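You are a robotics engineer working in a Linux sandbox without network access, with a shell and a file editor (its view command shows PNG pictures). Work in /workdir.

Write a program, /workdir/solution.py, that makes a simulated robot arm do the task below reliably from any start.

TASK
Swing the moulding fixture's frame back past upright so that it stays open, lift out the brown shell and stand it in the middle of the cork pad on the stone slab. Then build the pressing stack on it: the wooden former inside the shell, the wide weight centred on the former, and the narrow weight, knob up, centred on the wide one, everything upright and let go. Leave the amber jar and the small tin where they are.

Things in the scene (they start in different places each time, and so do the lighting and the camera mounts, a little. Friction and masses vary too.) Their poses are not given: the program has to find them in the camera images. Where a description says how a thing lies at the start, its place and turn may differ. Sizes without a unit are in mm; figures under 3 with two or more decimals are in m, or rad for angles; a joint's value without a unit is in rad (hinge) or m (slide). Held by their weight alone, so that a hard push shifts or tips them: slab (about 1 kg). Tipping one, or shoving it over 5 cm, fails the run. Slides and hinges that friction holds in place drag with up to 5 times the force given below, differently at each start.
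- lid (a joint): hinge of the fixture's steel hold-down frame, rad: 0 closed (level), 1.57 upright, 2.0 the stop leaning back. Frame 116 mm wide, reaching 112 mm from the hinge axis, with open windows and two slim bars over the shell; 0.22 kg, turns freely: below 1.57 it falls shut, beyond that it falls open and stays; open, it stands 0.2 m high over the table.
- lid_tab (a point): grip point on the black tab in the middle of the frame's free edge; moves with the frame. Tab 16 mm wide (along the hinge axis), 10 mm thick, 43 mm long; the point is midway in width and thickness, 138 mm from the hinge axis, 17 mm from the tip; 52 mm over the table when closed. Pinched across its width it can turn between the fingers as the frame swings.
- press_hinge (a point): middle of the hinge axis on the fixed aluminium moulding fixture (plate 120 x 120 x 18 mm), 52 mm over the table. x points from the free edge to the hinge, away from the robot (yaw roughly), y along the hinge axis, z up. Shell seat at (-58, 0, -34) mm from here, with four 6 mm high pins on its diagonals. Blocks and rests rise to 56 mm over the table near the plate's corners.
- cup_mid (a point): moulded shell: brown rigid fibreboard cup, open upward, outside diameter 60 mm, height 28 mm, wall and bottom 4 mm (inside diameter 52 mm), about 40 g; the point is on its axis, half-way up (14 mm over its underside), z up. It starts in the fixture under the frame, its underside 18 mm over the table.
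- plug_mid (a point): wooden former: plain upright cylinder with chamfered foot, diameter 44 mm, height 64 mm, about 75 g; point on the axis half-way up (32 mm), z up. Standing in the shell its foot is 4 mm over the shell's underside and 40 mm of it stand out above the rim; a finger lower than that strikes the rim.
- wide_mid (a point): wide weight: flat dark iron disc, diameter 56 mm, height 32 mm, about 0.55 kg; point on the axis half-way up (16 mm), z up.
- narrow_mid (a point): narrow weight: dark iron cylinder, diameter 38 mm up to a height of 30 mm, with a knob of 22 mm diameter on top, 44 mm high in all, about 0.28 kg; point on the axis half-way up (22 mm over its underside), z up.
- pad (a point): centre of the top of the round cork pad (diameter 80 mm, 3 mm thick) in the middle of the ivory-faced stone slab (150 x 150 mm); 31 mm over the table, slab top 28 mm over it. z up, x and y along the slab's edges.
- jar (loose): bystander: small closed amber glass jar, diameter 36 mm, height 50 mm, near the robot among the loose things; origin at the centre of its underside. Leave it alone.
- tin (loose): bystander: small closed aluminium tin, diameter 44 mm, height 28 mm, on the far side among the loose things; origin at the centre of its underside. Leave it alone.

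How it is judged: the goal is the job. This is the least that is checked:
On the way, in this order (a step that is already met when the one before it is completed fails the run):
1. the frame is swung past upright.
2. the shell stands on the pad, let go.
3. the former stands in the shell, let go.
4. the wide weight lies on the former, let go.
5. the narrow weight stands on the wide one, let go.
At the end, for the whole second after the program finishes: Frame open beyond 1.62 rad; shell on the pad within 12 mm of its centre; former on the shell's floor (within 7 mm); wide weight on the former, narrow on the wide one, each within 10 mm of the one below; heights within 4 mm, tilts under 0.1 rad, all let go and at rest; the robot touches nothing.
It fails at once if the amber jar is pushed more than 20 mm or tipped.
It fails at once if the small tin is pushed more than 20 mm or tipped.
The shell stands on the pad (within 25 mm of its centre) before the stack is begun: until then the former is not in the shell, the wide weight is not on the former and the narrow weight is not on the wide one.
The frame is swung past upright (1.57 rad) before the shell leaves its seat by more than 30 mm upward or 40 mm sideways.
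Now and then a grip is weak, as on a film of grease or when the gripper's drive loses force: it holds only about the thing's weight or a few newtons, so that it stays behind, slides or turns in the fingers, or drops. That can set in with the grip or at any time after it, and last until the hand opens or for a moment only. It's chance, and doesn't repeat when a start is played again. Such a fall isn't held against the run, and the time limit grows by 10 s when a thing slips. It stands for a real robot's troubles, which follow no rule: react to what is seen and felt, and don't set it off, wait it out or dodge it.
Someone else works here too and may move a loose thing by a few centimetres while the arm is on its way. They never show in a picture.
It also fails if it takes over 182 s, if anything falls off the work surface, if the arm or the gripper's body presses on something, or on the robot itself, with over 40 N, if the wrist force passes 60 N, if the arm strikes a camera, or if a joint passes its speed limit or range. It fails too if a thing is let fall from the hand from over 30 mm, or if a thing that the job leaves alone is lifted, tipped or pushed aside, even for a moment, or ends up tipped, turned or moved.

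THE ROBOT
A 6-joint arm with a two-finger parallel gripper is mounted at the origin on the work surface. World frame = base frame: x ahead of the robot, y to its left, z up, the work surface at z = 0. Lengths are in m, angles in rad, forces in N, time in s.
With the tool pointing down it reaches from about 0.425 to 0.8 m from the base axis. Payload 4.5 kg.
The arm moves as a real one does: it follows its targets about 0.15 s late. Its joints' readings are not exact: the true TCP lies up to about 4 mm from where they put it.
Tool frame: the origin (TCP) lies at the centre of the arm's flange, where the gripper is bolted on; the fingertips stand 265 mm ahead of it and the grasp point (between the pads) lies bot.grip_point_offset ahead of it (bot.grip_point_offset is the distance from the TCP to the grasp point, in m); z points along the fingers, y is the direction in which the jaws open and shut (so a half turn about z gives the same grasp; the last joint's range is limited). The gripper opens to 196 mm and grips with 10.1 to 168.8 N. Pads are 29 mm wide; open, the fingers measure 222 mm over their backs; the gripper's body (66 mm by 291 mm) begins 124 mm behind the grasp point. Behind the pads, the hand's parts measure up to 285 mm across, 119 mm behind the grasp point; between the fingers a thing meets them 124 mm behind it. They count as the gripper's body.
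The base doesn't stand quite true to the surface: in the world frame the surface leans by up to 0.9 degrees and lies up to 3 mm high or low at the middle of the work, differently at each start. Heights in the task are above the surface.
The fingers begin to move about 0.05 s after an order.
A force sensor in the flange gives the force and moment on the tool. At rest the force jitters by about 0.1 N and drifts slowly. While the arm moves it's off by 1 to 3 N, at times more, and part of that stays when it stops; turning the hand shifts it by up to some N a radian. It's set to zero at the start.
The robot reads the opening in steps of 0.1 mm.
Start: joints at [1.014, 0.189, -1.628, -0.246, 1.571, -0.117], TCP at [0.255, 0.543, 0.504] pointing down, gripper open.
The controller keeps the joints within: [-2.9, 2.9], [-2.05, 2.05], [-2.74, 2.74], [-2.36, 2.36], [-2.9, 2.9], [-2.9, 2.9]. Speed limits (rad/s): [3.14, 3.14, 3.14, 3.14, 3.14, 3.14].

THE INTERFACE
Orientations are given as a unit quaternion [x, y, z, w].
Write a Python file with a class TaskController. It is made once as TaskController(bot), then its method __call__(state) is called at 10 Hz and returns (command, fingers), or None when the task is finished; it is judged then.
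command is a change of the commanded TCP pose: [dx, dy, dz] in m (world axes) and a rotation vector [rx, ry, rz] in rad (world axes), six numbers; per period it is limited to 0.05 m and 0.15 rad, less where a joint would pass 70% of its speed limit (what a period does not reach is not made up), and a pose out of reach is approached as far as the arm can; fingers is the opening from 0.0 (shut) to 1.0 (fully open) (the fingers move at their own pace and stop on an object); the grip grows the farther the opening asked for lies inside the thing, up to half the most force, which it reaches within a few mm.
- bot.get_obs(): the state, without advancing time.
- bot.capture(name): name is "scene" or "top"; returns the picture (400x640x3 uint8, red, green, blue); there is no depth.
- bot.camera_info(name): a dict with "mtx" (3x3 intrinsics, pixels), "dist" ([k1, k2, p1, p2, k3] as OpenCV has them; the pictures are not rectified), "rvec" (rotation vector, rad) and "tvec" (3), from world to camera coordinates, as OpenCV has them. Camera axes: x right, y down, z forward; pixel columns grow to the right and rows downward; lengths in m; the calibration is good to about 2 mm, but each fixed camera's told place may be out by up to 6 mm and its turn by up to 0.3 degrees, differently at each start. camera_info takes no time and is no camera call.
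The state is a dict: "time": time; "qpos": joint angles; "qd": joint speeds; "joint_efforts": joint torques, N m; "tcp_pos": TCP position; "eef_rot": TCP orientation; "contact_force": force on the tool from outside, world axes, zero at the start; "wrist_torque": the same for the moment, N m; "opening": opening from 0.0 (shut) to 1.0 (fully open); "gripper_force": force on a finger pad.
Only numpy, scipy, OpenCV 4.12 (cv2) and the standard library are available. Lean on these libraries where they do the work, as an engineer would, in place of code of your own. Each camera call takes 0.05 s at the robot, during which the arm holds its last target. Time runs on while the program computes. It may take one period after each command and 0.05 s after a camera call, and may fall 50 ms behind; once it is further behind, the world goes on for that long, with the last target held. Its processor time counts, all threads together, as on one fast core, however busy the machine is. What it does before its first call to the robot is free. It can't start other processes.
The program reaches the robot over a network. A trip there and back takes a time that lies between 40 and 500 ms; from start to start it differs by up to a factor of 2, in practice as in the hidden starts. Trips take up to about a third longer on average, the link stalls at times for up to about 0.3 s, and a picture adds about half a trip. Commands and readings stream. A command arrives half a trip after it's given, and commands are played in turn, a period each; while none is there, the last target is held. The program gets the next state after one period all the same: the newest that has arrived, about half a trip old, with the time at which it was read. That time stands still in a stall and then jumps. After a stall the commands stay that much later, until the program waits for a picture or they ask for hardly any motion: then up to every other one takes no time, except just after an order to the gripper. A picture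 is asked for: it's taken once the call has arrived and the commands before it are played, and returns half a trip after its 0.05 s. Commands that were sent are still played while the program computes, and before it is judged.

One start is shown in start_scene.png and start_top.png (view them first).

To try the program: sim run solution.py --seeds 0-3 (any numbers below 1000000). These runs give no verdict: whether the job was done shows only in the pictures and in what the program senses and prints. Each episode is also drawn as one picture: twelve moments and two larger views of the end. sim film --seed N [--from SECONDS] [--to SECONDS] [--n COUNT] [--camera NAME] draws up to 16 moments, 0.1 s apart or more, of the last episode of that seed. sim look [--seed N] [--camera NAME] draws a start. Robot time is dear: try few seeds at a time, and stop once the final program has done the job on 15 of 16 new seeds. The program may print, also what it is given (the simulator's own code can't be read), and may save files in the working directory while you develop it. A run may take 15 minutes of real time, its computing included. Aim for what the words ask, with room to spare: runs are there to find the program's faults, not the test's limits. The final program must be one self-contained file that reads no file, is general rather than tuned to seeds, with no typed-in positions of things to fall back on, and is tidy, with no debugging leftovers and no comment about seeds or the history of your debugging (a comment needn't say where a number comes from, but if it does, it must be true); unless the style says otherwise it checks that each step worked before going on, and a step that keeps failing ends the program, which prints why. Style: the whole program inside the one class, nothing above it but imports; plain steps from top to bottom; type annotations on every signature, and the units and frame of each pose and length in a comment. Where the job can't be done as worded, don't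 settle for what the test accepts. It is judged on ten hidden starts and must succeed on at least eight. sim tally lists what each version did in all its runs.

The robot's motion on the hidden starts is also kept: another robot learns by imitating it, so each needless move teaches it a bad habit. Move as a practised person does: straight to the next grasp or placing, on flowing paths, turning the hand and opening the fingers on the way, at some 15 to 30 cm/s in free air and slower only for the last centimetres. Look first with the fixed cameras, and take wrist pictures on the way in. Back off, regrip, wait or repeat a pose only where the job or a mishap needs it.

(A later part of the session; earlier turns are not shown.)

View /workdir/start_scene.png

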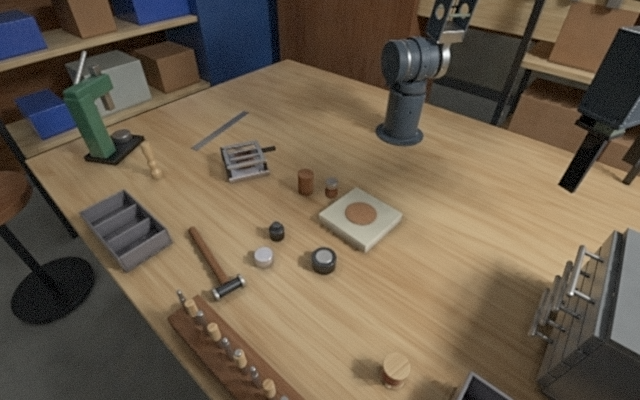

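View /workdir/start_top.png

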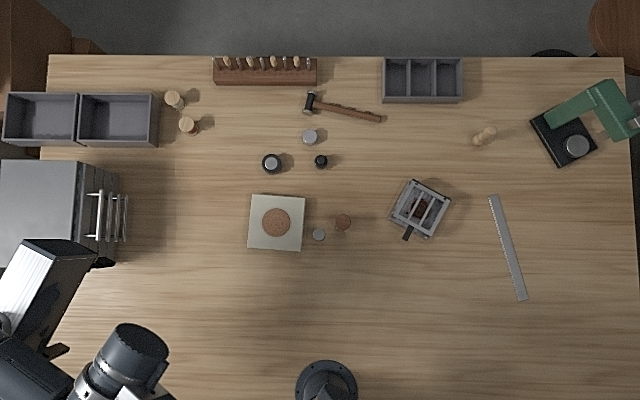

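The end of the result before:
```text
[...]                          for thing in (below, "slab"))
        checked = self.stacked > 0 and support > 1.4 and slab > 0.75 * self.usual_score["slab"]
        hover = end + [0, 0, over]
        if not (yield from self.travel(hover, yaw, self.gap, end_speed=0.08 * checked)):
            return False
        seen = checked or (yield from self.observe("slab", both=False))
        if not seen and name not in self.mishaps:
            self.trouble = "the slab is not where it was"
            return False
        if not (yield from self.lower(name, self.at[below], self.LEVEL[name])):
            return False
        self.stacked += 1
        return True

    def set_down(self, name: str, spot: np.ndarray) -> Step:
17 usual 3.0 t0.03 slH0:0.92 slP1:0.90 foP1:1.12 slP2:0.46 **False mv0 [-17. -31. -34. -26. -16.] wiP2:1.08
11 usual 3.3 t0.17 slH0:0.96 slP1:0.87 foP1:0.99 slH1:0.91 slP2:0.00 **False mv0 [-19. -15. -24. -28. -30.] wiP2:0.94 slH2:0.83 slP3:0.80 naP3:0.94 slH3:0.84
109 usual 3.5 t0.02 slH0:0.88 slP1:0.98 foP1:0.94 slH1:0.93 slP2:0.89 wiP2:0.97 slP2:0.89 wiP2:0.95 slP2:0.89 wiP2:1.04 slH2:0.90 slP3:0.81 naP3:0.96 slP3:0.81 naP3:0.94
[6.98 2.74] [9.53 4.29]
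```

```bash
cd /workdir && sim run solution.py --seeds 200-203
```

```text
seed 200: ran (43.9 s, 1.04 s of it while the program computed)
  peaks (forces smoothed over 0.04 s; joint_speed as a share of its limit): {'wrist_N': 17.97, 'joint_speed': 0.36}
  printed:
    25.1 s: the wide slipped out of the fingers
    35.4 s: the narrow slipped out of the fingers
    The stack is built.
seed 201: ran (36.47 s, 0.74 s of it while the program computed)
  peaks (forces smoothed over 0.04 s; joint_speed as a share of its limit): {'wrist_N': 17.27, 'joint_speed': 0.29}
  printed:
    The stack is built.
seed 202: ran (37.03 s, 0.88 s of it while the program computed)
  peaks (forces smoothed over 0.04 s; joint_speed as a share of its limit): {'wrist_N': 8.68, 'joint_speed': 0.33}
  printed:
    The stack is built.
seed 203: ran (55.7 s, 1.4 s of it while the program computed)
  peaks (forces smoothed over 0.04 s; joint_speed as a share of its limit): {'wrist_N': 23.32, 'joint_speed': 0.39}; upsets: ['slab was moved 23 mm at 17.7 s']
  printed:
    24.3 s: the former slipped out of the fingers
    47.8 s: the narrow slipped out of the fingers
    The stack is built.
seed 200 drawn, picture: /workdir/pics/film_84_200.png
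seed 201 drawn, picture: /workdir/pics/film_84_201.png
seed 202 drawn, picture: /workdir/pics/film_84_202.png
seed 203 drawn, picture: /workdir/pics/film_84_203.png
4 run
```

View /workdir/pics/film_84_200.png

View /workdir/pics/film_84_201.png

View /workdir/pics/film_84_202.png

View /workdir/pics/film_84_203.png

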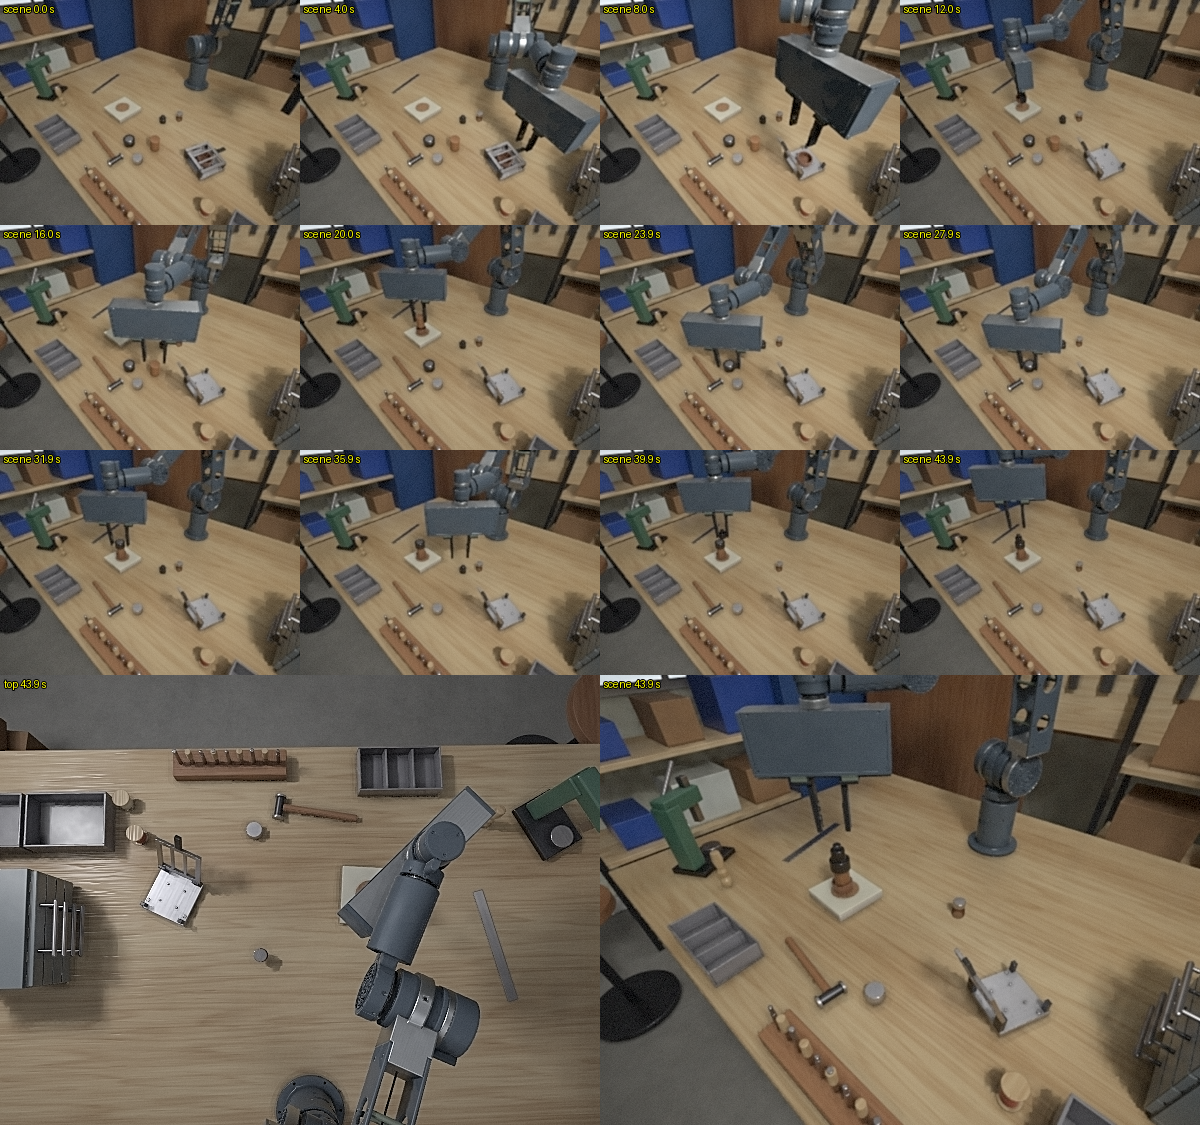

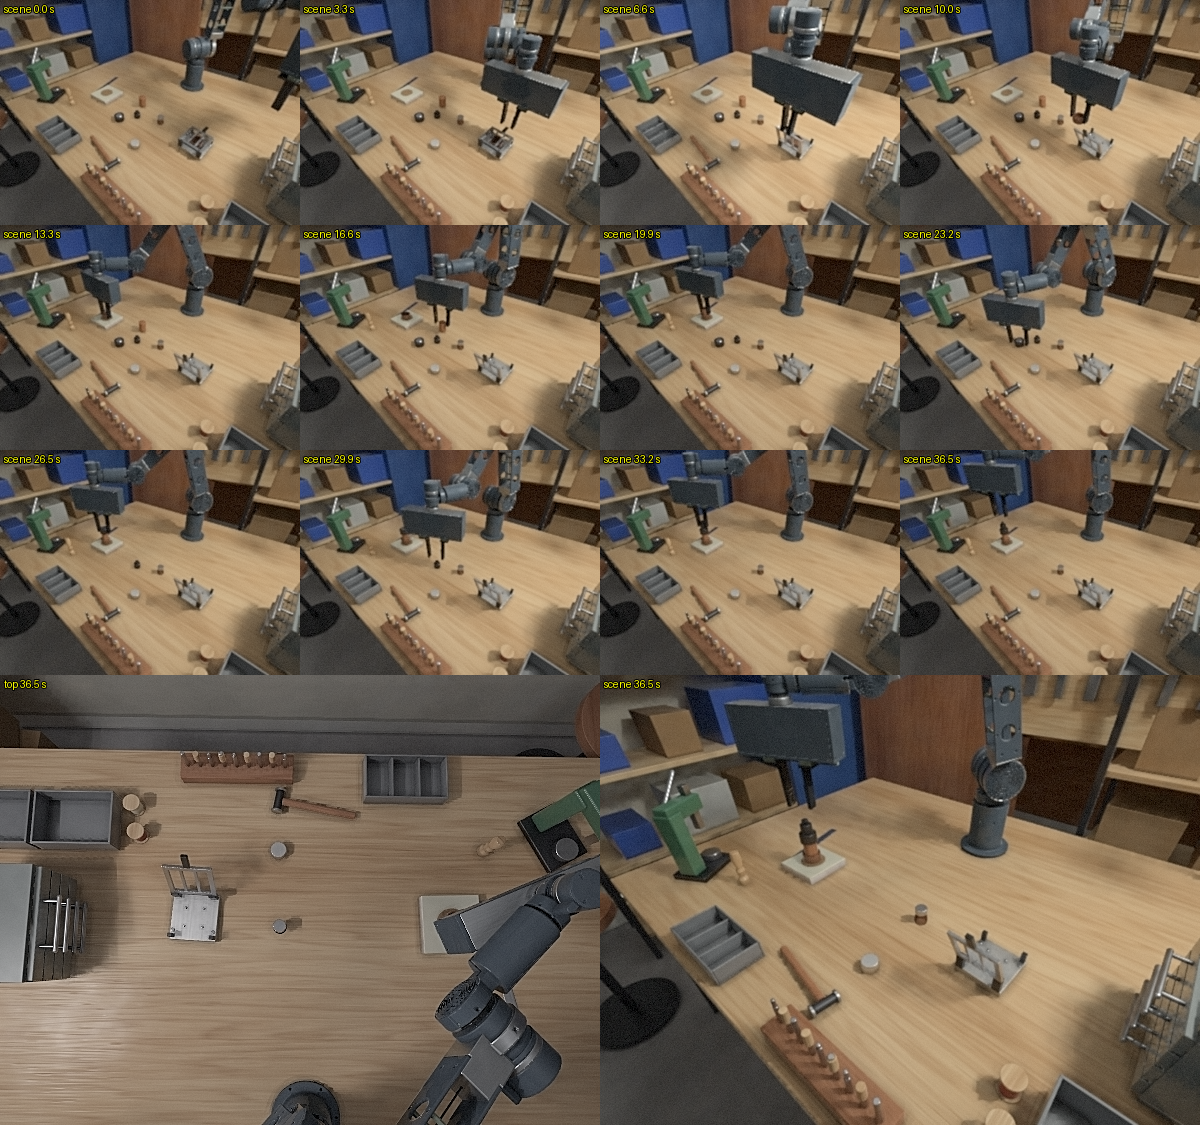

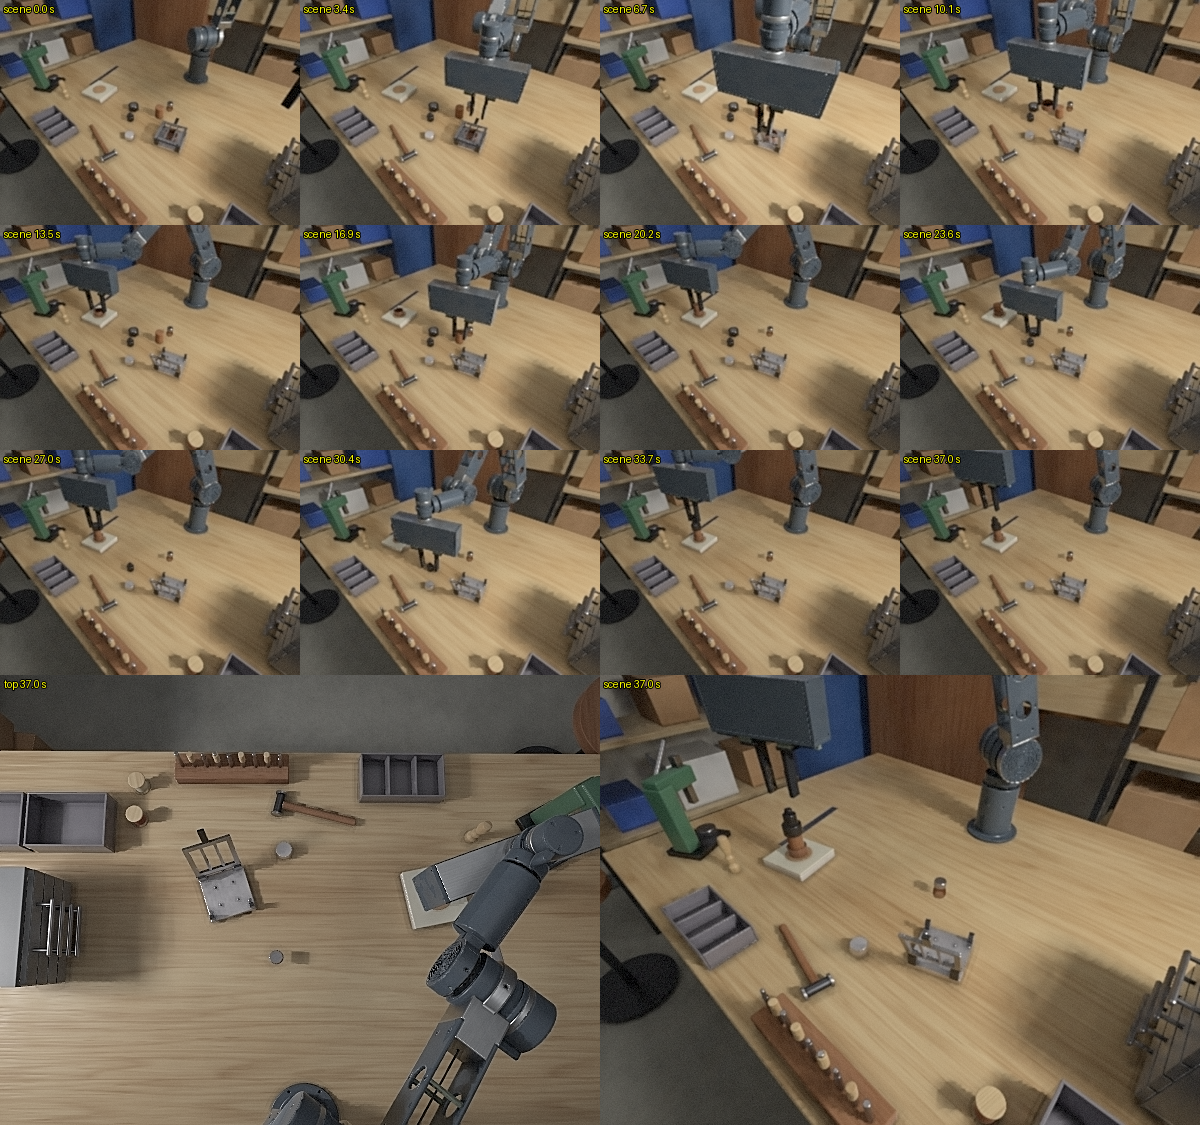

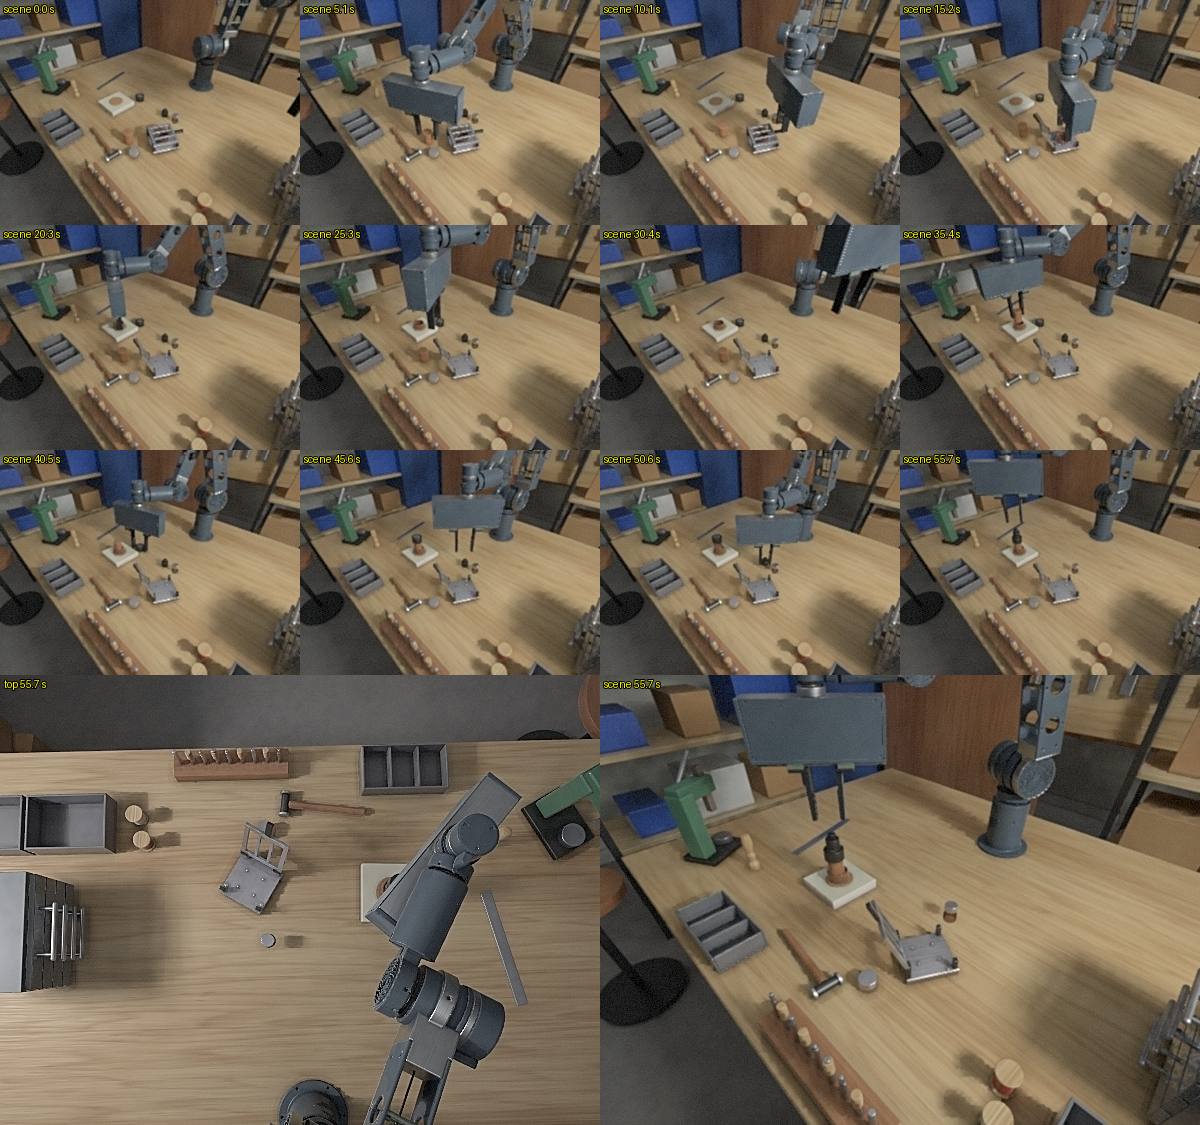

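```bash
cd /workdir && sim run solution.py --seeds 204-207
```

```text
seed 204: ran (35.53 s, 0.77 s of it while the program computed)
  peaks (forces smoothed over 0.04 s; joint_speed as a share of its limit): {'wrist_N': 14.67, 'joint_speed': 0.32}
  printed:
    The stack is built.
seed 205: ran (37.85 s, 0.82 s of it while the program computed)
  peaks (forces smoothed over 0.04 s; joint_speed as a share of its limit): {'wrist_N': 16.84, 'joint_speed': 0.32}; upsets: ['slab was moved 21 mm at 11.2 s']
  printed:
    The stack is built.
seed 206: ran (35.01 s, 0.55 s of it while the program computed)
  peaks (forces smoothed over 0.04 s; joint_speed as a share of its limit): {'wrist_N': 14.58, 'joint_speed': 0.36}; upsets: ['slab was moved 22 mm at 10.6 s']
  printed:
    The stack is built.
seed 207: ran (49.03 s, 1.8 s of it while the program computed)
  peaks (forces smoothed over 0.04 s; joint_speed as a share of its limit): {'wrist_N': 13.3, 'joint_speed': 0.31}; upsets: ['slab was moved 16 mm at 10.4 s']
  printed:
    17.8 s: the former slipped out of the fingers
    40.5 s: the narrow slipped out of the fingers
    The stack is built.
seed 204 drawn, picture: /workdir/pics/film_88_204.png
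seed 205 drawn, picture: /workdir/pics/film_88_205.png
seed 206 drawn, picture: /workdir/pics/film_88_206.png
seed 207 drawn, picture: /workdir/pics/film_88_207.png
4 run
```

View /workdir/pics/film_88_204.png

View /workdir/pics/film_88_205.png

View /workdir/pics/film_88_206.png

View /workdir/pics/film_88_207.png

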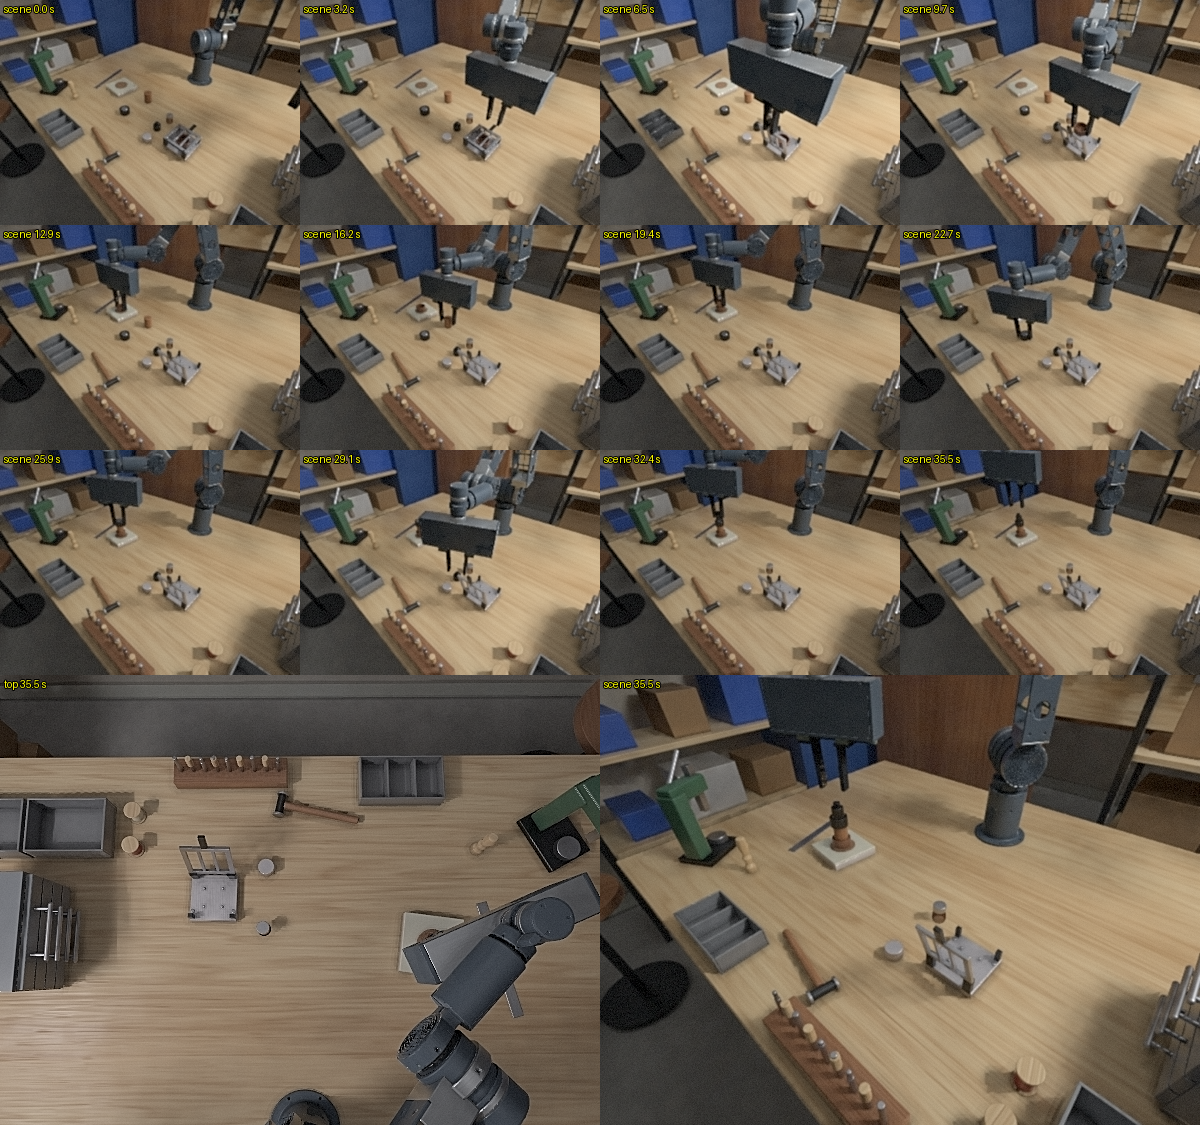

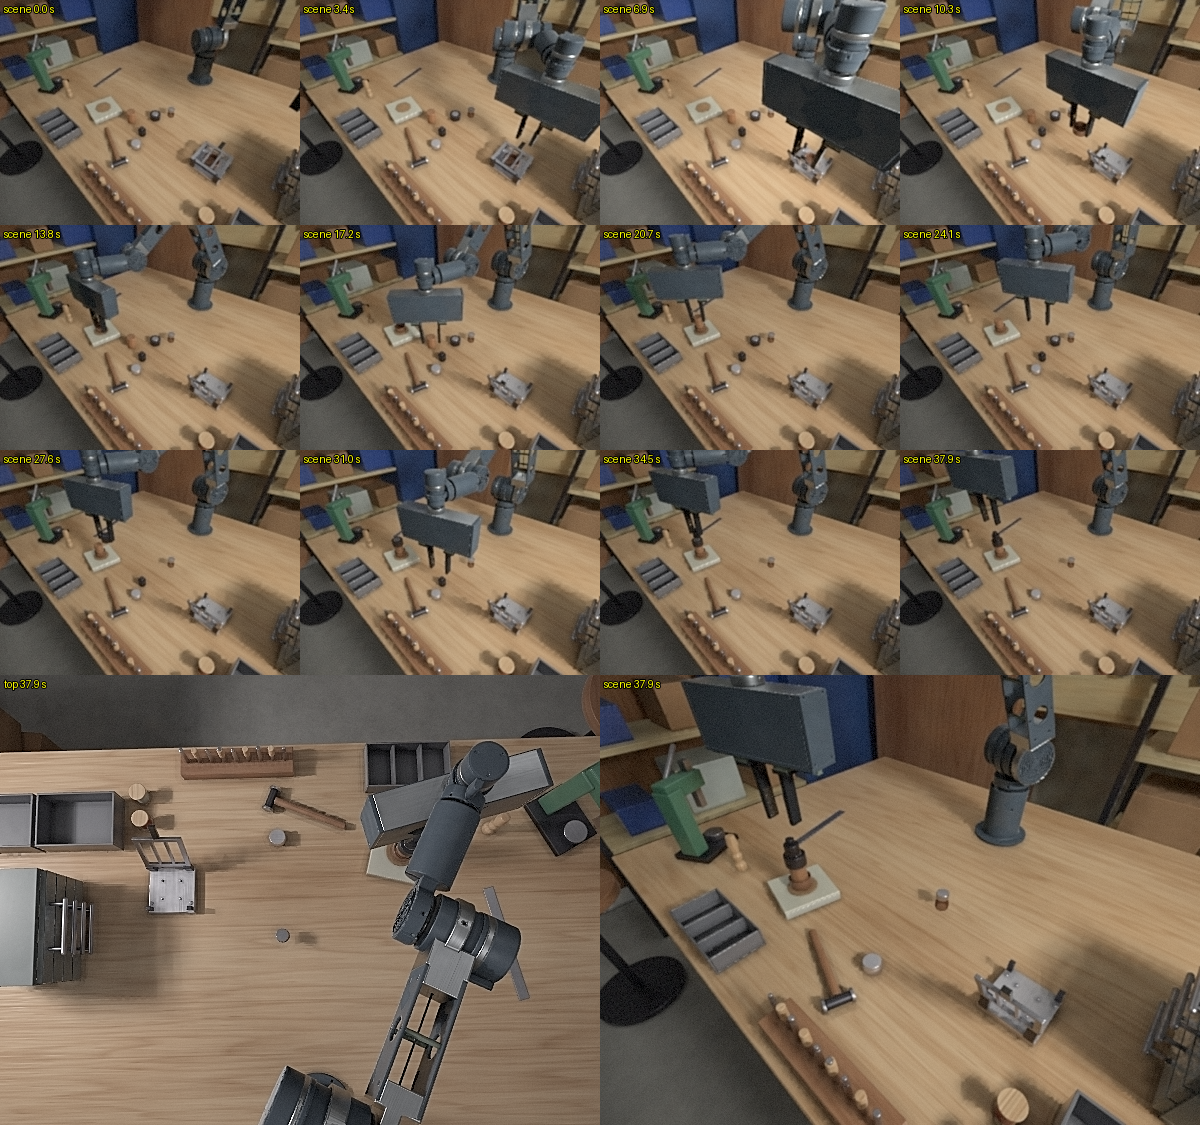

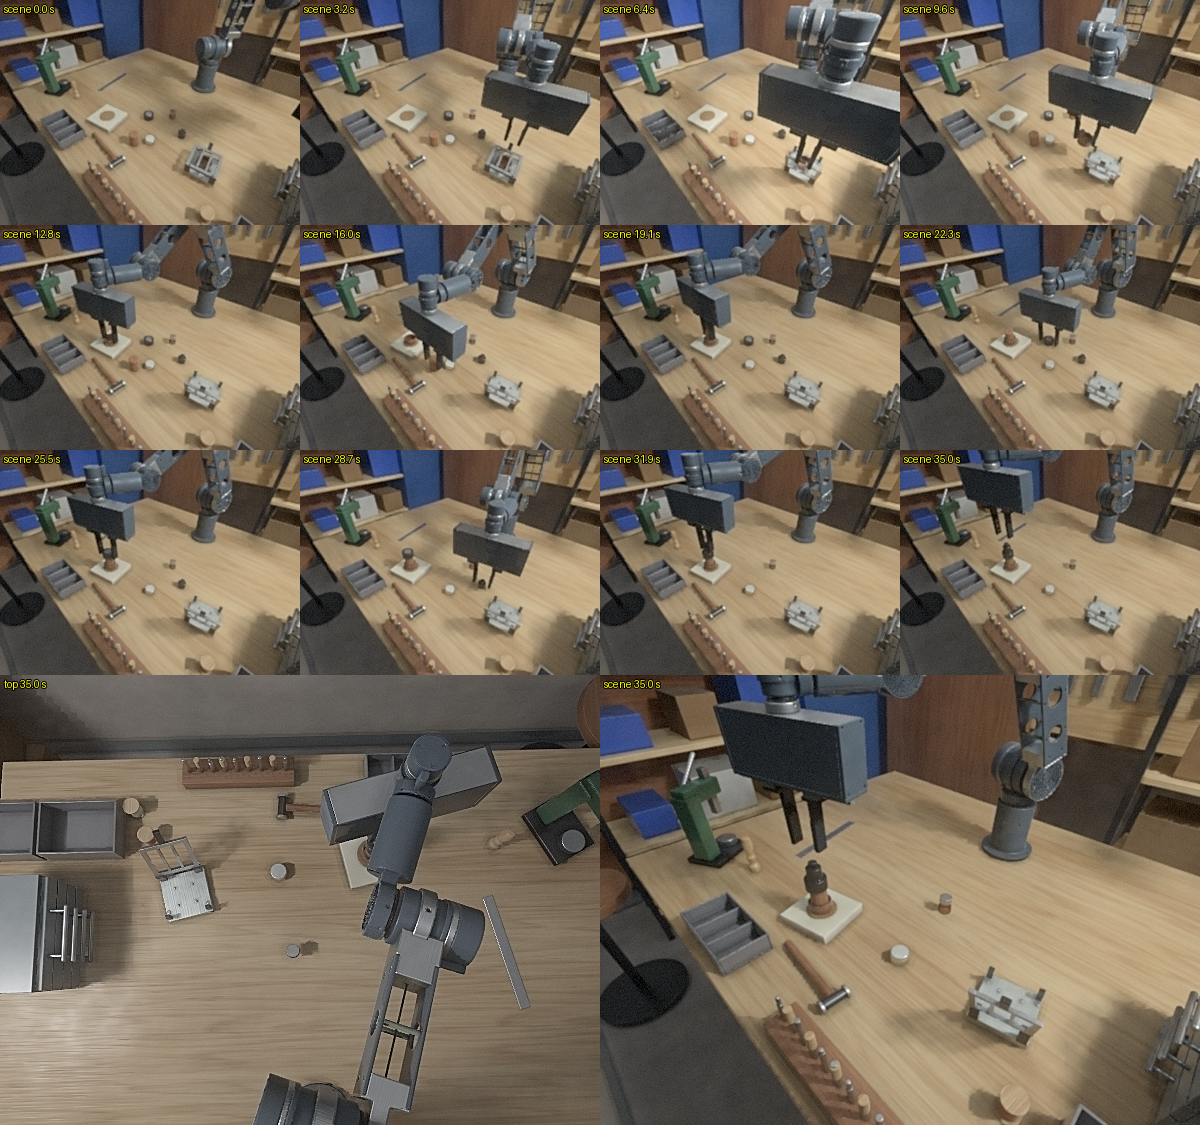

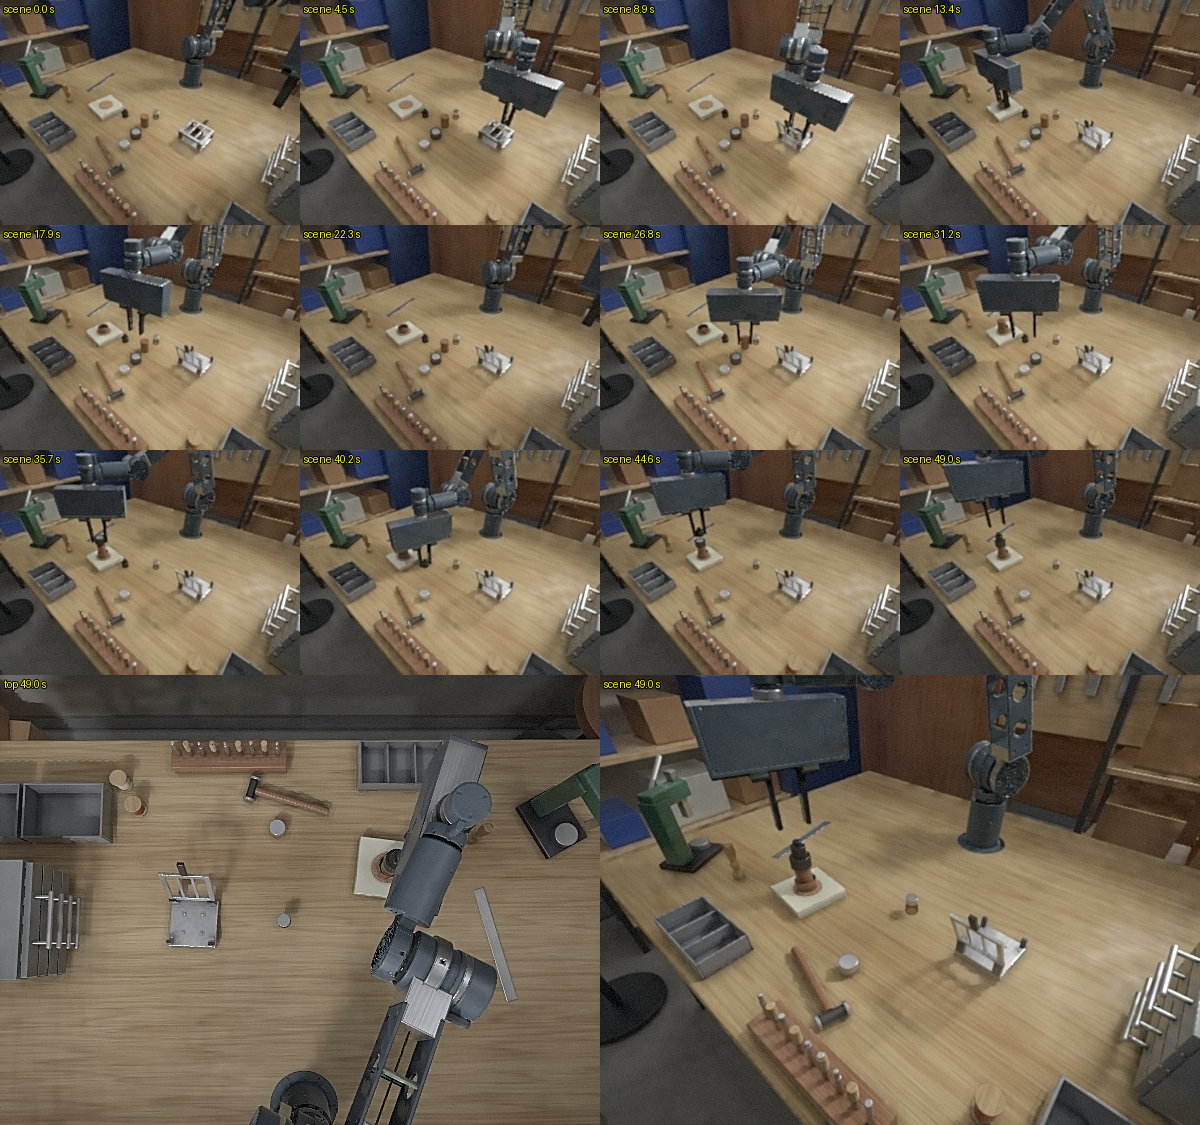

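```bash
cd /workdir && sim run solution.py --seeds 208-211
```

```text
seed 208: ran (39.22 s, 0.64 s of it while the program computed)
  peaks (forces smoothed over 0.04 s; joint_speed as a share of its limit): {'wrist_N': 17.89, 'joint_speed': 0.36}
  printed:
    The stack is built.
seed 209: ran (39.6 s, 0.69 s of it while the program computed)
  peaks (forces smoothed over 0.04 s; joint_speed as a share of its limit): {'wrist_N': 16.69, 'joint_speed': 0.31}
  printed:
    The stack is built.
seed 210: ran (39.76 s, 0.68 s of it while the program computed)
  peaks (forces smoothed over 0.04 s; joint_speed as a share of its limit): {'wrist_N': 11.77, 'joint_speed': 0.3}; upsets: ['slab was moved 23 mm at 16.8 s']
  printed:
    6.8 s: the narrow slipped out of the fingers
    The stack is built.
seed 211: ran (37.38 s, 0.95 s of it while the program computed)
  peaks (forces smoothed over 0.04 s; joint_speed as a share of its limit): {'wrist_N': 16.97, 'joint_speed': 0.34}; upsets: ['slab was moved 22 mm at 10.7 s']
  printed:
    The stack is built.
seed 208 drawn, picture: /workdir/pics/film_92_208.png
seed 209 drawn, picture: /workdir/pics/film_92_209.png
seed 210 drawn, picture: /workdir/pics/film_92_210.png
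seed 211 drawn, picture: /workdir/pics/film_92_211.png
4 run
```

View /workdir/pics/film_92_208.png

View /workdir/pics/film_92_209.png

View /workdir/pics/film_92_210.png

View /workdir/pics/film_92_211.png

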